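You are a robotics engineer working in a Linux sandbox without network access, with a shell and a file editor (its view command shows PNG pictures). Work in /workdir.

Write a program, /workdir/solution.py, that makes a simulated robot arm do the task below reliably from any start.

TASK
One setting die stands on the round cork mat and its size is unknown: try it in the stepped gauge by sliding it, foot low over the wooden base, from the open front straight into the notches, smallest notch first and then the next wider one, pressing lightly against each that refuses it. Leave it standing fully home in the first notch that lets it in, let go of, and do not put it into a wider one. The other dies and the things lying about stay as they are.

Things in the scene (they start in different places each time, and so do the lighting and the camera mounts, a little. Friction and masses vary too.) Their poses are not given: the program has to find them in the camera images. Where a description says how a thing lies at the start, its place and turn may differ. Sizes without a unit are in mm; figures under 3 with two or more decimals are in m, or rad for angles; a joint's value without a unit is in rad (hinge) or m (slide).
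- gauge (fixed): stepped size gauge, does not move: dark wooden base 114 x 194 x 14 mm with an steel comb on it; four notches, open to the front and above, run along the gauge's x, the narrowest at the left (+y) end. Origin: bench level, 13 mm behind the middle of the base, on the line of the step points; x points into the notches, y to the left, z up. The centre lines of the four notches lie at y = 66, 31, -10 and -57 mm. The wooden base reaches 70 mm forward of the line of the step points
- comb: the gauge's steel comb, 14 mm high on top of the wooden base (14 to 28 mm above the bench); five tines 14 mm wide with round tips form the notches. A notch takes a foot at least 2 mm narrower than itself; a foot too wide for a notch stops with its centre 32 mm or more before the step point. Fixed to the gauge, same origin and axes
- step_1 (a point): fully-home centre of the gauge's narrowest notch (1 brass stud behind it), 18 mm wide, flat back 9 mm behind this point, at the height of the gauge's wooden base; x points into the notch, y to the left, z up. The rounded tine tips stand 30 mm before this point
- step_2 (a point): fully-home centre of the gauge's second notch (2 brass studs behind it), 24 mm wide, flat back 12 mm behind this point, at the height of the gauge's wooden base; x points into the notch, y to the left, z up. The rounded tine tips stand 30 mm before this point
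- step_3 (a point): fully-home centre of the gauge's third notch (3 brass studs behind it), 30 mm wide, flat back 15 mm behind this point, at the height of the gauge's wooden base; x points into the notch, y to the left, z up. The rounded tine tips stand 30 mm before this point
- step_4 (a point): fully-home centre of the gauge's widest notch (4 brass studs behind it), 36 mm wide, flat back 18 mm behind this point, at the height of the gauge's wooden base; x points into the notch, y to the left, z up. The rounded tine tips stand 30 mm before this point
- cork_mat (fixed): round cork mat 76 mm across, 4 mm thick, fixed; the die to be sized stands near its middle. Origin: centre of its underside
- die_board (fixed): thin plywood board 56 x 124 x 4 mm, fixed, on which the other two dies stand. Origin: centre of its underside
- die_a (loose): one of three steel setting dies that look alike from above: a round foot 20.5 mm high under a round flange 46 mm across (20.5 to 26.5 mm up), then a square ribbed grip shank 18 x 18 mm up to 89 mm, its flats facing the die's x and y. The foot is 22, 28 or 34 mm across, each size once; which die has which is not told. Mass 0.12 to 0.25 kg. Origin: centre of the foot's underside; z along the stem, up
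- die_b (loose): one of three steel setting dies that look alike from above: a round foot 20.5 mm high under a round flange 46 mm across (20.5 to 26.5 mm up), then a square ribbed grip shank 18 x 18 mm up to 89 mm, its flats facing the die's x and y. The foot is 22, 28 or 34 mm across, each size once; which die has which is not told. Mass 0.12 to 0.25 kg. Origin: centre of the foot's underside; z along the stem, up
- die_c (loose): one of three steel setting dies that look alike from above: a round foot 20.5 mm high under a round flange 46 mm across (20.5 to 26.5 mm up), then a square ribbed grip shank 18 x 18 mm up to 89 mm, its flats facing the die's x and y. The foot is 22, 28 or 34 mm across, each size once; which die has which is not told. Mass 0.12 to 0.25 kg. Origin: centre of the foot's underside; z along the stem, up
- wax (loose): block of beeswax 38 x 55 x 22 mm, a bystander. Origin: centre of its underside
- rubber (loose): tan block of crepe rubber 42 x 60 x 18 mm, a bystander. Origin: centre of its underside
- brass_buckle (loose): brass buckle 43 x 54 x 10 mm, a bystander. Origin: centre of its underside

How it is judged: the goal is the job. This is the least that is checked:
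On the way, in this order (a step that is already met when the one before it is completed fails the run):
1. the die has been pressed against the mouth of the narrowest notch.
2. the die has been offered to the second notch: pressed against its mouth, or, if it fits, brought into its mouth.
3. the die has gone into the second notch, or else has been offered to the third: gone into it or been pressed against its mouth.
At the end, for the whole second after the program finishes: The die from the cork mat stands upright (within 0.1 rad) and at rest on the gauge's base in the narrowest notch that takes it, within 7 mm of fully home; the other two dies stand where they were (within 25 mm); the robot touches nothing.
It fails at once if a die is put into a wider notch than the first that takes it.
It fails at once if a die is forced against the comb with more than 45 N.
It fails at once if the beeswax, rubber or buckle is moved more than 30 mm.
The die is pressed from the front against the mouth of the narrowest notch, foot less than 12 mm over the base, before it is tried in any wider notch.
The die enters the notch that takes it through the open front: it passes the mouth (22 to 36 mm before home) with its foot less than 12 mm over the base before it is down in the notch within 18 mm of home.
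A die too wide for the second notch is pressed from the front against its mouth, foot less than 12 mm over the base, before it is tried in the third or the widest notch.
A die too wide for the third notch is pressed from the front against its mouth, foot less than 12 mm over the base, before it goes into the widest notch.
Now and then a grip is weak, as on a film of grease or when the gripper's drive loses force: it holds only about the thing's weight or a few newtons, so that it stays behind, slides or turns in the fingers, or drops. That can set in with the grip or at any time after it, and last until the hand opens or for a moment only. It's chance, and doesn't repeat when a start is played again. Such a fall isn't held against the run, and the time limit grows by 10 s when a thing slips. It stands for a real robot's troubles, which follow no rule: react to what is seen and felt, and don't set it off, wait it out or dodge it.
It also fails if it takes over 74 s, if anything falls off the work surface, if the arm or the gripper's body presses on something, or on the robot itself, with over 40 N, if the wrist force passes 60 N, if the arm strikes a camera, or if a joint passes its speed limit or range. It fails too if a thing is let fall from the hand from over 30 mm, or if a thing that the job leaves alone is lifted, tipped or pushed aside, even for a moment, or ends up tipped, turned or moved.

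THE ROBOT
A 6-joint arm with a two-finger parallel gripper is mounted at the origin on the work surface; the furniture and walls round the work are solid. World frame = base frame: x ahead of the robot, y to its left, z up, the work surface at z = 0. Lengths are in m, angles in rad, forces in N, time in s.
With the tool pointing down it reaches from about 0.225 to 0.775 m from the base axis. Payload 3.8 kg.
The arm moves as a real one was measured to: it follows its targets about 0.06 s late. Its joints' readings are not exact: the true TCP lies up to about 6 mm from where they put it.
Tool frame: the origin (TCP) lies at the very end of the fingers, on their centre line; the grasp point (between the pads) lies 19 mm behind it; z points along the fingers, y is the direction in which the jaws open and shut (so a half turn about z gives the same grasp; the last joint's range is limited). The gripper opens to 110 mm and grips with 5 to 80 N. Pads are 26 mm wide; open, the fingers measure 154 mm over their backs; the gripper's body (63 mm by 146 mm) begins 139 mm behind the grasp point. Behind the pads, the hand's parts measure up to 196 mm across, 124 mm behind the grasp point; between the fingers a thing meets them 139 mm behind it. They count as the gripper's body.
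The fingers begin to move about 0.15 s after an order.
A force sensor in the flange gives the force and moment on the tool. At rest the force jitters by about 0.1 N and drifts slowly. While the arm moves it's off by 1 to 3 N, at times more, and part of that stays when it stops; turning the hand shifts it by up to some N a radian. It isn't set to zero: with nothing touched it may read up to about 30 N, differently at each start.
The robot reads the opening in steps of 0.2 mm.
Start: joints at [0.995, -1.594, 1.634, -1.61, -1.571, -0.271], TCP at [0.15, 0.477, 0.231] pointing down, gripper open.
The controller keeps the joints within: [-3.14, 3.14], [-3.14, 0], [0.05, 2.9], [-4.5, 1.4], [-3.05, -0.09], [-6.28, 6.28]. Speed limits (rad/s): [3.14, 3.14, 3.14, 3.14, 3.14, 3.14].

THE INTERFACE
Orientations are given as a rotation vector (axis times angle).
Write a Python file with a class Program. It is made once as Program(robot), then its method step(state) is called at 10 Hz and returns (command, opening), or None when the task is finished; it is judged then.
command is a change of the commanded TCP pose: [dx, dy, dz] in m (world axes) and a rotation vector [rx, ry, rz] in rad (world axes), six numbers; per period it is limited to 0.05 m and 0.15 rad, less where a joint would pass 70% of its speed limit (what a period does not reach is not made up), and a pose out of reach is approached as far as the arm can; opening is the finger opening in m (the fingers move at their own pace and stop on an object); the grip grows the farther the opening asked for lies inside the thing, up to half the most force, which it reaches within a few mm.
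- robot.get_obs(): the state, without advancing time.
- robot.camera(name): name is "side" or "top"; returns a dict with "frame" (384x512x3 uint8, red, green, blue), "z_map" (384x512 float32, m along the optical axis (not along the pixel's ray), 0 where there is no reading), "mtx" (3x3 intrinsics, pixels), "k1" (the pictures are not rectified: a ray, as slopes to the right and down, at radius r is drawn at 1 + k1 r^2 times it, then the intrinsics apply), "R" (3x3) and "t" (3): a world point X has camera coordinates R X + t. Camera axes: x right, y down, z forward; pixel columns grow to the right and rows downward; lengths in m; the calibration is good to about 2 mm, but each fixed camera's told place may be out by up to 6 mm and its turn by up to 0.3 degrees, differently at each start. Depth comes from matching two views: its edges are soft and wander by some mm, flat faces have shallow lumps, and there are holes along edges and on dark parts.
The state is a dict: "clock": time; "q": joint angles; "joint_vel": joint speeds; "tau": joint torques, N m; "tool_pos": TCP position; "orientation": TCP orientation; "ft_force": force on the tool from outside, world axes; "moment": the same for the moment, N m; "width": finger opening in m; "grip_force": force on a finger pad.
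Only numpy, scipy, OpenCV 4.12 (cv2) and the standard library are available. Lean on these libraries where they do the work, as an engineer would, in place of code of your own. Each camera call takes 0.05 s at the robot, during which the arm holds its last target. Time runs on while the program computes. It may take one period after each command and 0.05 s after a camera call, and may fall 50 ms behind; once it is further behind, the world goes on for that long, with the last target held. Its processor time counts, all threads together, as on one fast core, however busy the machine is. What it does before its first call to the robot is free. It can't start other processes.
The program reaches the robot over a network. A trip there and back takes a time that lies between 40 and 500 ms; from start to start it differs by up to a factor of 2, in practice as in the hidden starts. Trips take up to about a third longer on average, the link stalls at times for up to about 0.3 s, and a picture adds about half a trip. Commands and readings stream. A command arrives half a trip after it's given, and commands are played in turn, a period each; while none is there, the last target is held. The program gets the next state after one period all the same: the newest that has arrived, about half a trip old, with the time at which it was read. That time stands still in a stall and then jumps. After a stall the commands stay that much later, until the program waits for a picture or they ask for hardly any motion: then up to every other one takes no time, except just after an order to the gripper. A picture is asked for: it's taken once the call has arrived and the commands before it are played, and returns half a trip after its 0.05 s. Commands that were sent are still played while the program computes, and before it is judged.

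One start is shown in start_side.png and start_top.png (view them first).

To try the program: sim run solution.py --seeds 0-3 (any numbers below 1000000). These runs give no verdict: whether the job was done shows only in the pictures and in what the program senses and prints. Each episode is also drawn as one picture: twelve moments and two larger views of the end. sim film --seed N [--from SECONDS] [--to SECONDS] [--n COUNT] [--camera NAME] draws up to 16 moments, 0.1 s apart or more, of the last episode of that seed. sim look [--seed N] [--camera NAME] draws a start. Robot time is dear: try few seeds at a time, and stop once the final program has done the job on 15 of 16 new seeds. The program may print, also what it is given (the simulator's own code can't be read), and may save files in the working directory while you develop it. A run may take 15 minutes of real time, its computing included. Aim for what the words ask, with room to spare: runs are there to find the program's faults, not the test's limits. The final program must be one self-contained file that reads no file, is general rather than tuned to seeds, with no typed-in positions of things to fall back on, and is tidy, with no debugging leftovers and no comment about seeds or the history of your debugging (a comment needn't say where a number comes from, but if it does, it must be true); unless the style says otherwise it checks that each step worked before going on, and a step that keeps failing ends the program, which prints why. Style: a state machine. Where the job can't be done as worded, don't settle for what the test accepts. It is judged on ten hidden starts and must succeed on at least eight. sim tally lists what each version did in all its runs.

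View /workdir/start_side.png

View /workdir/start_top.png

```bash
cd /workdir; ls -la; sim --help; sim run --help; sim film --help; sim look --help; nproc; python3 -c "import matplotlib; print(matplotlib.__version__)"; python3 --version
```

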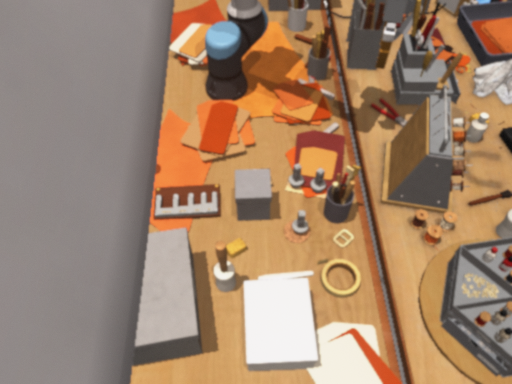

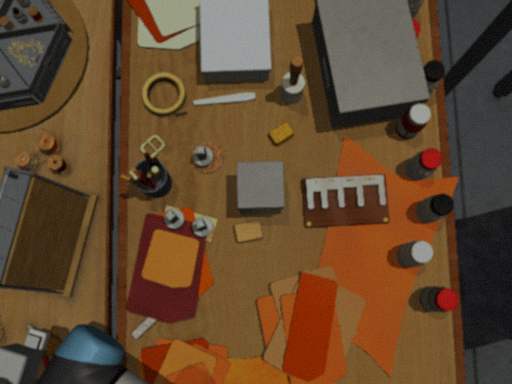

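```text
total 612
drwxr-xr-x  3 agent agent   4096 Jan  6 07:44 .
drwxr-xr-x 23 root  root    4096 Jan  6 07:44 ..
drwxr-xr-x  2 agent agent   4096 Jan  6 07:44 pics
-rw-r--r--  1 agent agent 266429 Jan  1  1970 start_side.png
-rw-r--r--  1 agent agent 340430 Jan  1  1970 start_top.png
usage: sim [-h] {run,look,film,tally} ...

positional arguments:
  {run,look,film,tally}

options:
  -h, --help            show this help message and exit
usage: sim run [-h] [--seeds SEEDS] [--film] program

positional arguments:
  program

options:
  -h, --help     show this help message and exit
  --seeds SEEDS
  --film
usage: sim film [-h] [--seed SEED] [--from START] [--to STOP] [--n N]
                [--camera CAMERA]

options:
  -h, --help       show this help message and exit
  --seed SEED
  --from START
  --to STOP
  --n N
  --camera CAMERA
usage: sim look [-h] [--seed SEED] [--camera CAMERA]

options:
  -h, --help       show this help message and exit
  --seed SEED
  --camera CAMERA
4
Python 3.13.15
Traceback (most recent call last):
  File "<string>", line 1, in <module>
    import matplotlib; print(matplotlib.__version__)
    ^^^^^^^^^^^^^^^^^
ModuleNotFoundError: No module named 'matplotlib'
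```

```bash
cd /workdir; mkdir -p dev data; cat > dev/grab.py <<'E'
import numpy as np, pickle, time, os
class Program:
    def __init__(s, robot):
        s.r=robot; s.d={'side':[], 'top':[]}; s.n=0
    def step(s, st):
        for k in range(3):
            for c in ('top','side'):
                s.d[c].append(s.r.camera(c))
        s.d['st']=st
        n=len([f for f in os.listdir('/workdir/data') if f.startswith('g')])
        pickle.dump(s.d,open('/workdir/data/g%d_%d.pkl'%(n,int(abs(s.d['top'][0]['t'][0])*1e6)),'wb'))
        print(st, s.r.get_obs()['clock'])
        for c in ('top','side'):
            d=s.d[c][0]; print(c,d['mtx'],d['k1'],d['R'],d['t'],-d['R'].T@d['t'])
        return None
E
sim run dev/grab.py --seeds 0-1; ls data pics; sim look --seed 2
```

```text
seed 0: ran (2.53 s)
  peaks (forces smoothed over 0.04 s; joint_speed as a share of its limit): {'wrist_N': 0.03, 'joint_speed': 0.0}
  printed:
    {'clock': 0.0, 'q': array([ 0.994692, -1.594308,  1.633812, -1.610292, -1.5708  , -0.27132 ]), 'joint_vel': array([ 0.00195011, -0.00093337, -0.00341945, -0.00197969, -0.00266136,
           -0.00022733]), 'tau': array([ 4.30821843e-03, -2.33054063e+01, -2.45904023e+01, -2.83819131e+00,
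            1.31711847e-03,  2.19006596e-03]), 'tool_pos': array([0.15004118, 0.47694653, 0.23110016]), 'orientation': array([ 1.85847134e+00, -2.53291293e+00,  1.00248087e-05]), 'ft_force': array([  4.23149677,   7.57415115, -12.6510574 ]), 'moment': array([ 0.32247055, -0.04147844,  0.08374933]), 'grip_force': 0.0, 'width': 0.110495} 1.1833
    top [[584.84120873   0.         254.69419428]
     [  0.         584.84120873 192.59160576]
     [  0.           0.           1.        ]] -0.060966143838967535 [[ 0.00261533 -0.99999422  0.00217315]
     [-0.98725756 -0.00292778 -0.15910354]
     [ 0.15910898 -0.00172935 -0.98725951]] [0.10536894 0.51222712 1.27641439] [0.30233552 0.10907539 1.34142041]
    side [[460.79505979   0.         250.82066297]
     [  0.         460.79505979 198.62983519]
     [  0.           0.           1.        ]] 0.05279032509582257 [[ 5.79579737e-04  9.99968368e-01 -7.93261851e-03]
     [ 8.10181992e-01 -5.11947944e-03 -5.86156063e-01]
     [-5.86178133e-01 -6.08714049e-03 -8.10159332e-01]] [-0.07765129 -0.36827626  1.63472074] [1.25665335 0.08571423 1.10790092]
seed 1: ran (2.4 s)
  peaks (forces smoothed over 0.04 s; joint_speed as a share of its limit): {'wrist_N': 0.03, 'joint_speed': 0.0}
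  printed:
    {'clock': 0.0, 'q': array([ 0.994704, -1.594296,  1.6338  , -1.610304, -1.5708  , -0.271296]), 'joint_vel': array([-0.00056238,  0.00083775, -0.00288358, -0.00061877,  0.0043301 ,
            0.00294285]), 'tau': array([ 5.52744990e-03, -2.33127790e+01, -2.45876196e+01, -2.83735634e+00,
            7.53005068e-03,  5.17684961e-03]), 'tool_pos': array([0.15004047, 0.47695604, 0.23110148]), 'orientation': array([-1.85845718e+00,  2.53292549e+00, -3.35474391e-06]), 'ft_force': array([ 0.97353804, -7.61906583, -3.27299564]), 'moment': array([ 0.0122289 , -0.03081966,  0.08652031]), 'grip_force': 0.0, 'width': 0.110495} 1.05
    top [[584.84120873   0.         254.69419428]
     [  0.         584.84120873 192.59160576]
     [  0.           0.           1.        ]] -0.060966143838967535 [[-0.01914792 -0.99980838  0.00406908]
     [-0.99068859  0.01842426 -0.13489498]
     [ 0.13479416 -0.00661415 -0.99085155]] [0.09871065 0.47783205 1.28463359] [0.30211175 0.0983848  1.33693666]
    side [[460.79505979   0.         250.82066297]
     [  0.         460.79505979 198.62983519]
     [  0.           0.           1.        ]] 0.05279032509582257 [[-0.01573254  0.99985223 -0.00692831]
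     [ 0.81420375  0.00878882 -0.58051271]
     [-0.58036604 -0.01477399 -0.81422171]] [-0.06280883 -0.38166469  1.6618322 ] [1.27423566 0.09070583 1.13110349]
2 run
data:
g0_105368.pkl
g1_98710.pkl

pics:
picture: /workdir/pics/look_1.png
```

```bash
cd /workdir; sed -i '/print(/d;/d=s.d\[c\]\[0\]/d' dev/grab.py; python3 - <<'E'
import re
s=open('dev/grab.py').read()
s=s.replace("        for c in ('top','side'):\n        return None","        return None")
open('dev/grab.py','w').write(s)
E
cat dev/grab.py; sim run dev/grab.py --seeds 2-9; ls data pics
cat > dev/util.py <<'E'
import numpy as np, cv2, pickle, glob
def load(n): return pickle.load(open(glob.glob('/workdir/data/g%d_*.pkl'%n)[0],'rb'))
def cloud(d,z=None):
    z=d['z_map'] if z is None else z
    v,u=np.mgrid[:384,:512]; K=d['mtx']
    xd=(u-K[0,2])/K[0,0]; yd=(v-K[1,2])/K[1,1]; x,y=xd,yd
    for i in range(6):
        f=1+d['k1']*(x*x+y*y); x,y=xd/f,yd/f
    P=np.stack([x*z,y*z,z],-1)
    return (P-d['t'])@d['R']
def hcol(h,lo,hi,valid):
    c=cv2.applyColorMap(np.clip((h-lo)/(hi-lo)*255,0,255).astype(np.uint8),cv2.COLORMAP_TURBO); c[~valid]=0; return c
E
cat > dev/v1.py <<'E'
import sys; sys.path.insert(0,'dev')
from util import *
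D=load(0)
rows=[]
for c in ('top','side'):
    d=D[c][0]; P=cloud(d)
    rows.append(np.hstack([d['frame'][...,::-1],hcol(P[...,2],-.01,.1,d['z_map']>0)]))
cv2.imwrite('pics/a.png',cv2.resize(np.vstack(rows),None,fx=1.8,fy=1.8,interpolation=cv2.INTER_CUBIC))
for c in ('top','side'):
    im=[load(n)[c][0]['frame'][...,::-1] for n in range(1,10)]
    cv2.imwrite('pics/%s.png'%c,np.vstack([np.hstack(im[i:i+3]) for i in (0,3,6)]))
E
python3 dev/v1.py
```

View /workdir/pics/a.png

View /workdir/pics/top.png

View /workdir/pics/side.png

```text
import numpy as np, pickle, time, os
class Program:
    def __init__(s, robot):
        s.r=robot; s.d={'side':[], 'top':[]}; s.n=0
    def step(s, st):
        for k in range(3):
            for c in ('top','side'):
                s.d[c].append(s.r.camera(c))
        s.d['st']=st
        n=len([f for f in os.listdir('/workdir/data') if f.startswith('g')])
        pickle.dump(s.d,open('/workdir/data/g%d_%d.pkl'%(n,int(abs(s.d['top'][0]['t'][0])*1e6)),'wb'))
        return None
seed 2: ran (3.12 s)
  peaks (forces smoothed over 0.04 s; joint_speed as a share of its limit): {'wrist_N': 0.03, 'joint_speed': 0.0}
seed 3: ran (2.46 s)
  peaks (forces smoothed over 0.04 s; joint_speed as a share of its limit): {'wrist_N': 0.03, 'joint_speed': 0.0}
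seed 4: ran (2.58 s)
  peaks (forces smoothed over 0.04 s; joint_speed as a share of its limit): {'wrist_N': 0.03, 'joint_speed': 0.0}
seed 5: ran (2.63 s)
  peaks (forces smoothed over 0.04 s; joint_speed as a share of its limit): {'wrist_N': 0.03, 'joint_speed': 0.0}
seed 6: ran (3.21 s)
  peaks (forces smoothed over 0.04 s; joint_speed as a share of its limit): {'wrist_N': 0.03, 'joint_speed': 0.0}
seed 7: ran (2.41 s)
  peaks (forces smoothed over 0.04 s; joint_speed as a share of its limit): {'wrist_N': 0.03, 'joint_speed': 0.0}
seed 8: ran (2.86 s)
  peaks (forces smoothed over 0.04 s; joint_speed as a share of its limit): {'wrist_N': 0.03, 'joint_speed': 0.0}
seed 9: ran (2.85 s)
  peaks (forces smoothed over 0.04 s; joint_speed as a share of its limit): {'wrist_N': 0.03, 'joint_speed': 0.0}
8 run
data:
g0_105368.pkl
g1_98710.pkl
g2_109281.pkl
g3_100297.pkl
g4_101390.pkl
g5_100978.pkl
g6_72978.pkl
g7_78450.pkl
g8_97773.pkl
g9_105250.pkl

pics:
look_1.png
```

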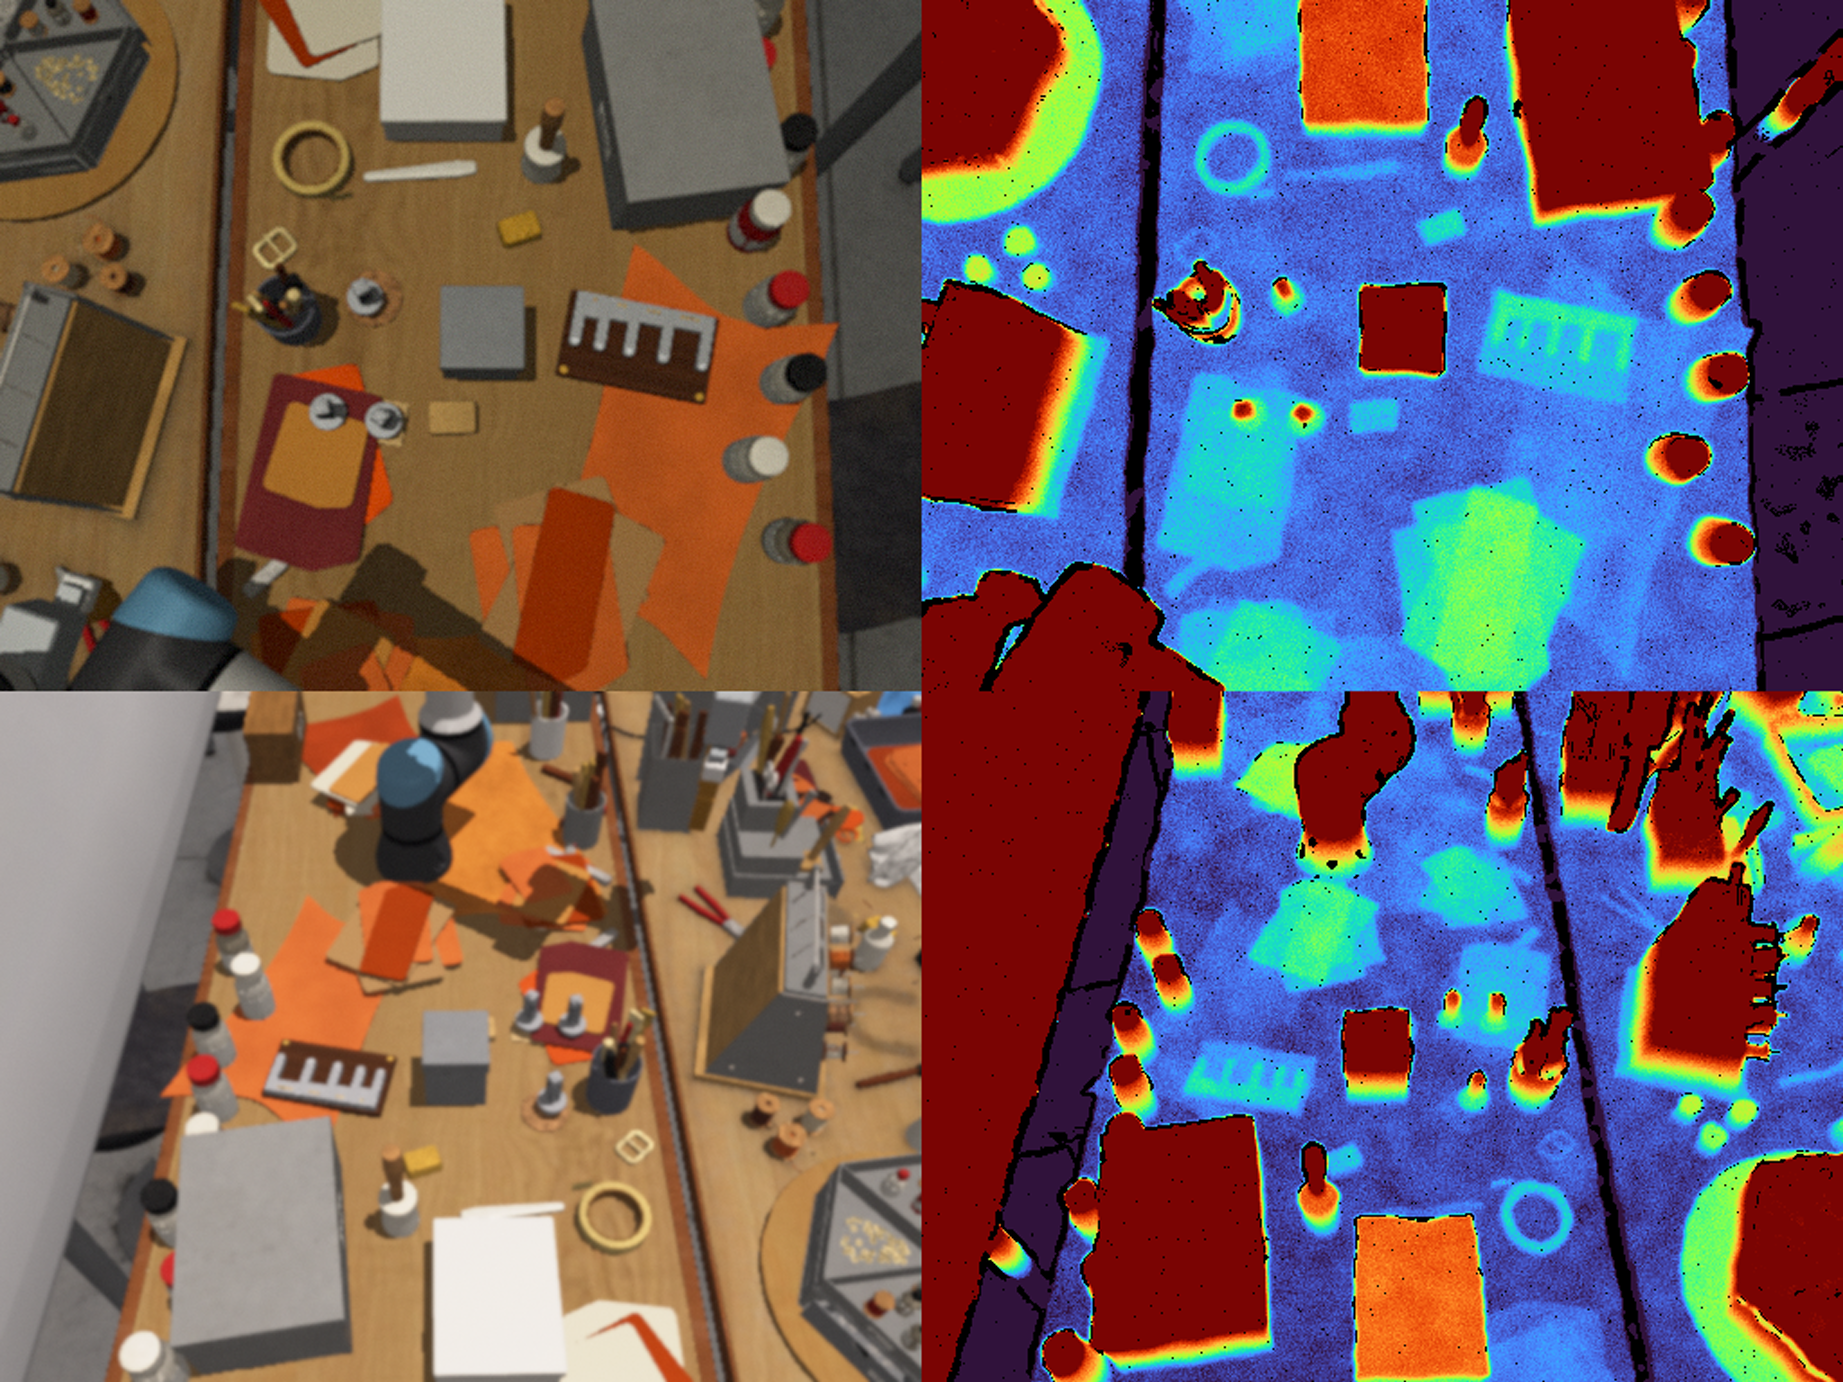

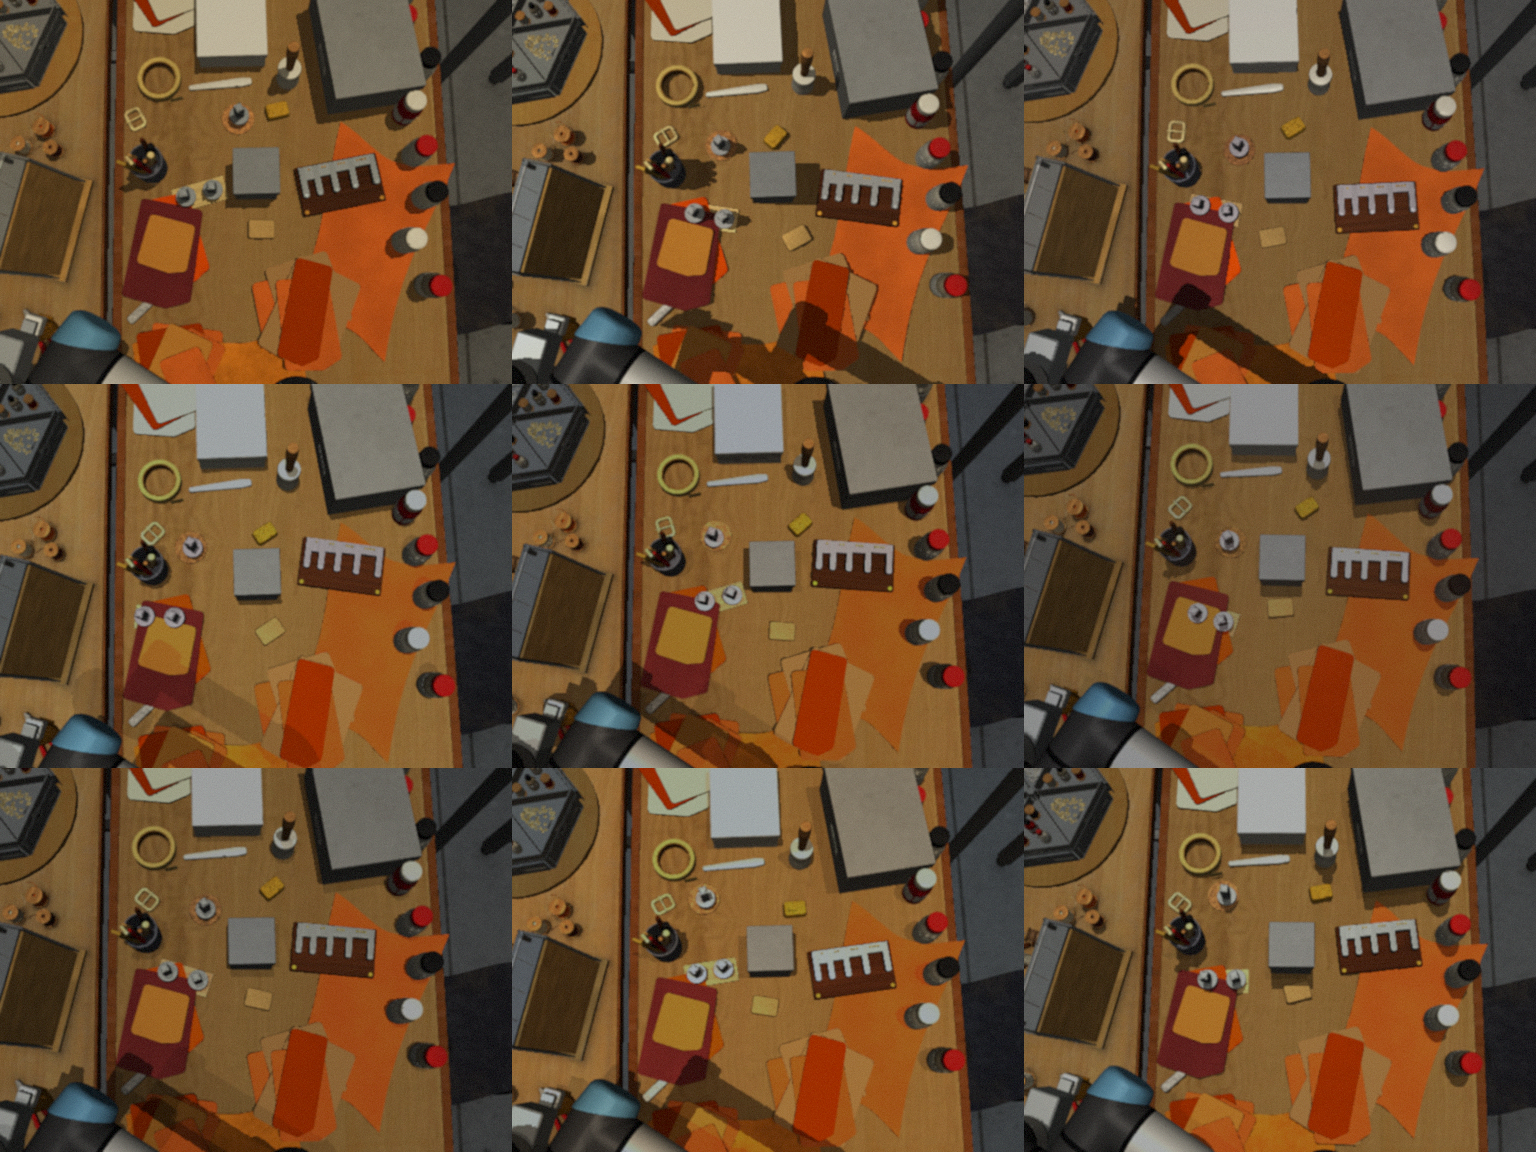

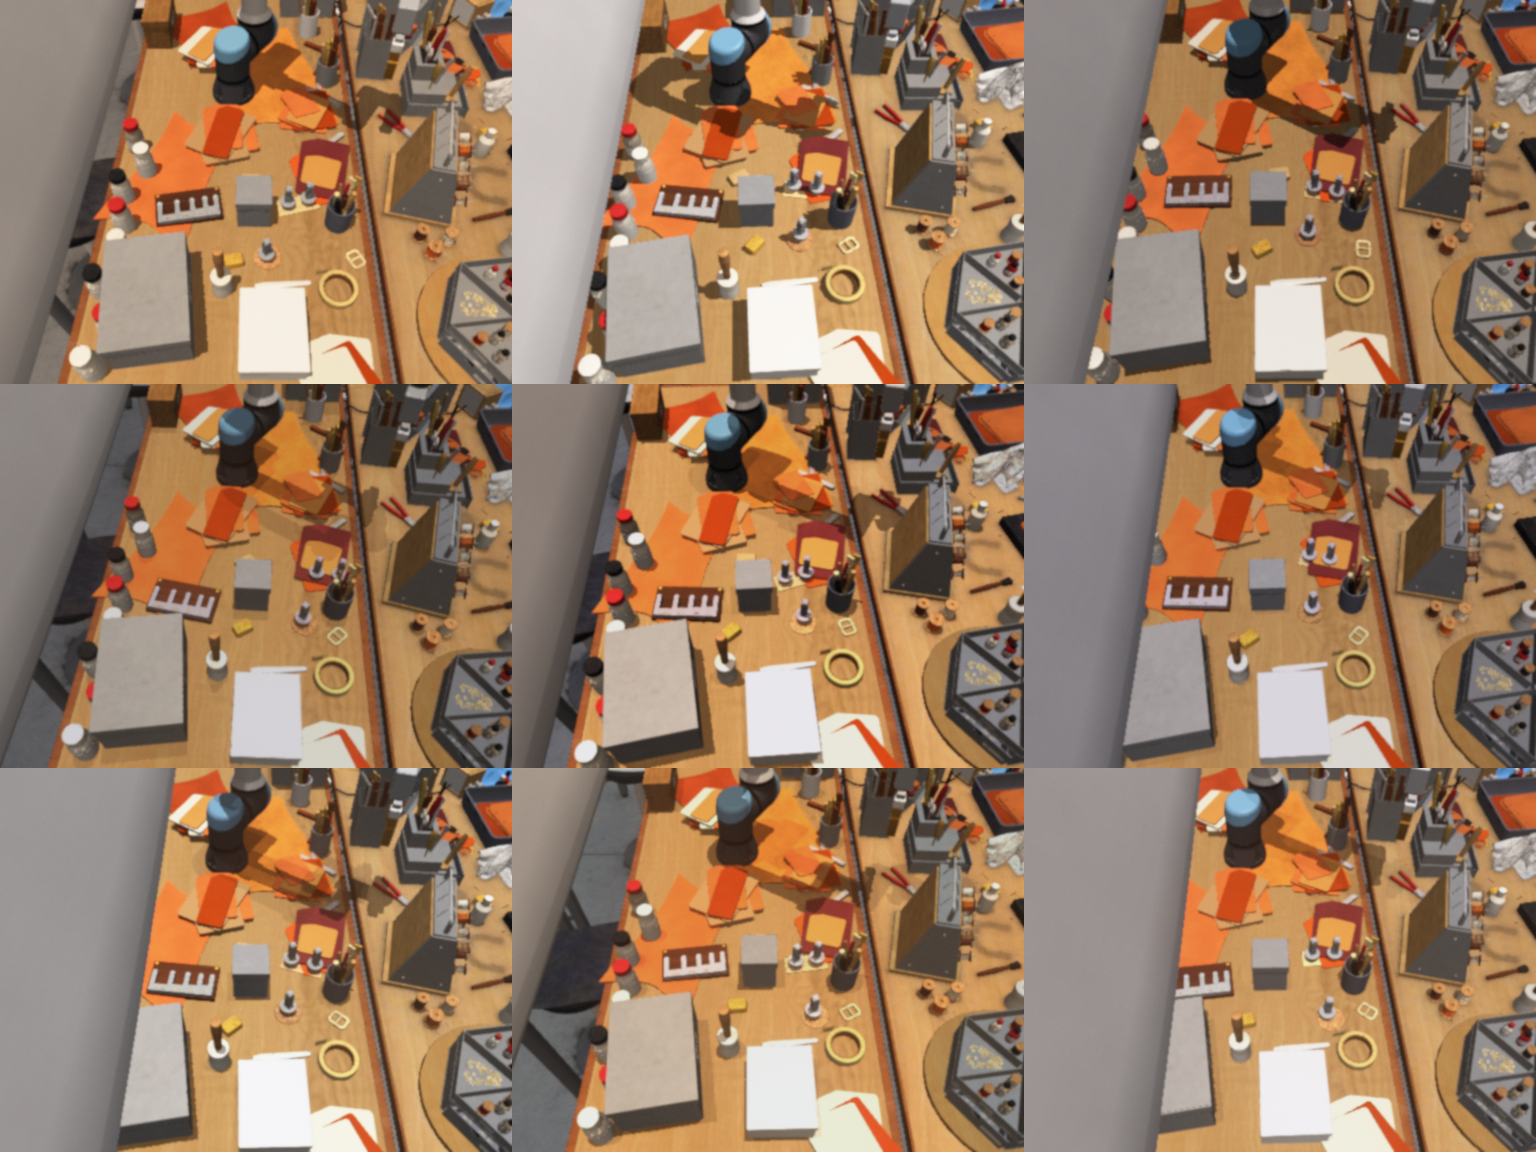

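```bash
cd /workdir; cat >> dev/util.py <<'E'
def proj(d,X):
    P=X@d['R'].T+d['t']; xy=P[...,:2]/P[...,2:]; xy=xy*(1+d['k1']*(xy**2).sum(-1,keepdims=True))
    return xy*d['mtx'][0,0]+d['mtx'][:2,2]
def avg(L):
    d=dict(L[0]); d['frame']=np.mean([l['frame'] for l in L],0).astype(np.uint8)
    z=np.array([l['z_map'] for l in L]); d['z_map']=z.sum(0)/np.maximum((z>0).sum(0),1); return d
def ortho(d,img,c,z,half,res):
    g=np.arange(-half,half,res); X=np.stack(np.broadcast_arrays(c[0]-g[:,None],c[1]-g[None,:],z),-1)
    uv=proj(d,X).astype(np.float32); return cv2.remap(img,uv[...,0],uv[...,1],cv2.INTER_CUBIC)
E
cat > dev/v2.py <<'E'
import sys; sys.path.insert(0,'dev')
from util import *
rows=[]
for n in range(10):
    D=load(n); d=avg(D['top']); P=cloud(d); h=P[...,2]
    m=(P[...,0]>.55)&(P[...,0]<.72)&(P[...,1]>.09)&(P[...,1]<.29)&(h>.06)&(h<.11)&(d['z_map']>0)
    c=np.median(P[m],0); print(n,c, h[m].max())
    r=[]
    for cam in ('top','side'):
        d=avg(D[cam]); uv=proj(d,np.array([c[0],c[1],.05])).round().astype(int); s=np.s_[uv[1]-24:uv[1]+24,uv[0]-24:uv[0]+24]
        r+= [cv2.resize(d['frame'][s][...,::-1],None,fx=5,fy=5,interpolation=cv2.INTER_CUBIC),cv2.resize(hcol(cloud(d)[...,2],-.01,.1,d['z_map']>0)[s],None,fx=5,fy=5,interpolation=cv2.INTER_NEAREST)]
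    rows.append(np.hstack(r))
cv2.imwrite('pics/a.png',np.hstack([np.vstack(rows[:5]),np.vstack(rows[5:])]))
rows=[]
for n in (0,3,6):
    D=load(n); r=[]
    for cam in ('top','side'):
        d=avg(D[cam]); r+=[ortho(d,d['frame'][...,::-1].copy(),(.52,-.16),.028,.14,.0006), hcol(ortho(d,cloud(d)[...,2].astype(np.float32),(.52,-.16),.028,.14,.0006),-.005,.04,np.ones((467,467),bool))]
    rows.append(np.hstack(r))
cv2.imwrite('pics/b.png',np.vstack(rows))
D=load(0); z=np.array([l['z_map'] for l in D['top']]); print(np.median(z.std(0,ddof=1)), np.median(np.array([l['frame'] for l in D['top']]).std(0,ddof=1)))
d=avg(D['top']); P=cloud(d); cv2.imwrite('pics/c.png',cv2.resize(hcol(P[...,2],0,.3,d['z_map']>0),None,fx=2,fy=2))
for nm,(v,u) in dict(block=(180,268),big=(60,380),bottle=(160,438)).items(): print(nm,P[v,u])
print(P[140:200,120:180,2].max())
E
python3 dev/v2.py
```

View /workdir/pics/a.png

View /workdir/pics/b.png

View /workdir/pics/c.png

```text
0 [0.5754003  0.22437032 0.08384138] 0.10946406949668254
1 [0.65500384 0.12260895 0.086018  ] 0.1095084445179019
2 [0.60765475 0.19872981 0.08510851] 0.10970176370140201
3 [0.59595981 0.18517222 0.08740197] 0.10966116693026497
4 [0.58352588 0.22135752 0.08507011] 0.10998764672365717
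5 [0.59468791 0.2113938  0.08214354] 0.10948870719162192
6 [0.57117611 0.19890975 0.08518349] 0.1099871336572784
7 [0.60394451 0.1802577  0.0831284 ] 0.10986963571114716
8 [0.65391145 0.22015801 0.08254045] 0.10922922313303314
9 [0.65241018 0.23216094 0.08384709] 0.10941337173254201
0.0026305509 2.5166114784235836
block [0.52545159 0.07887897 0.12486148]
big [ 0.78858989 -0.16461035  0.14046881]
bottle [ 0.57165107 -0.28741613  0.11847567]
1.3414204142186228
```

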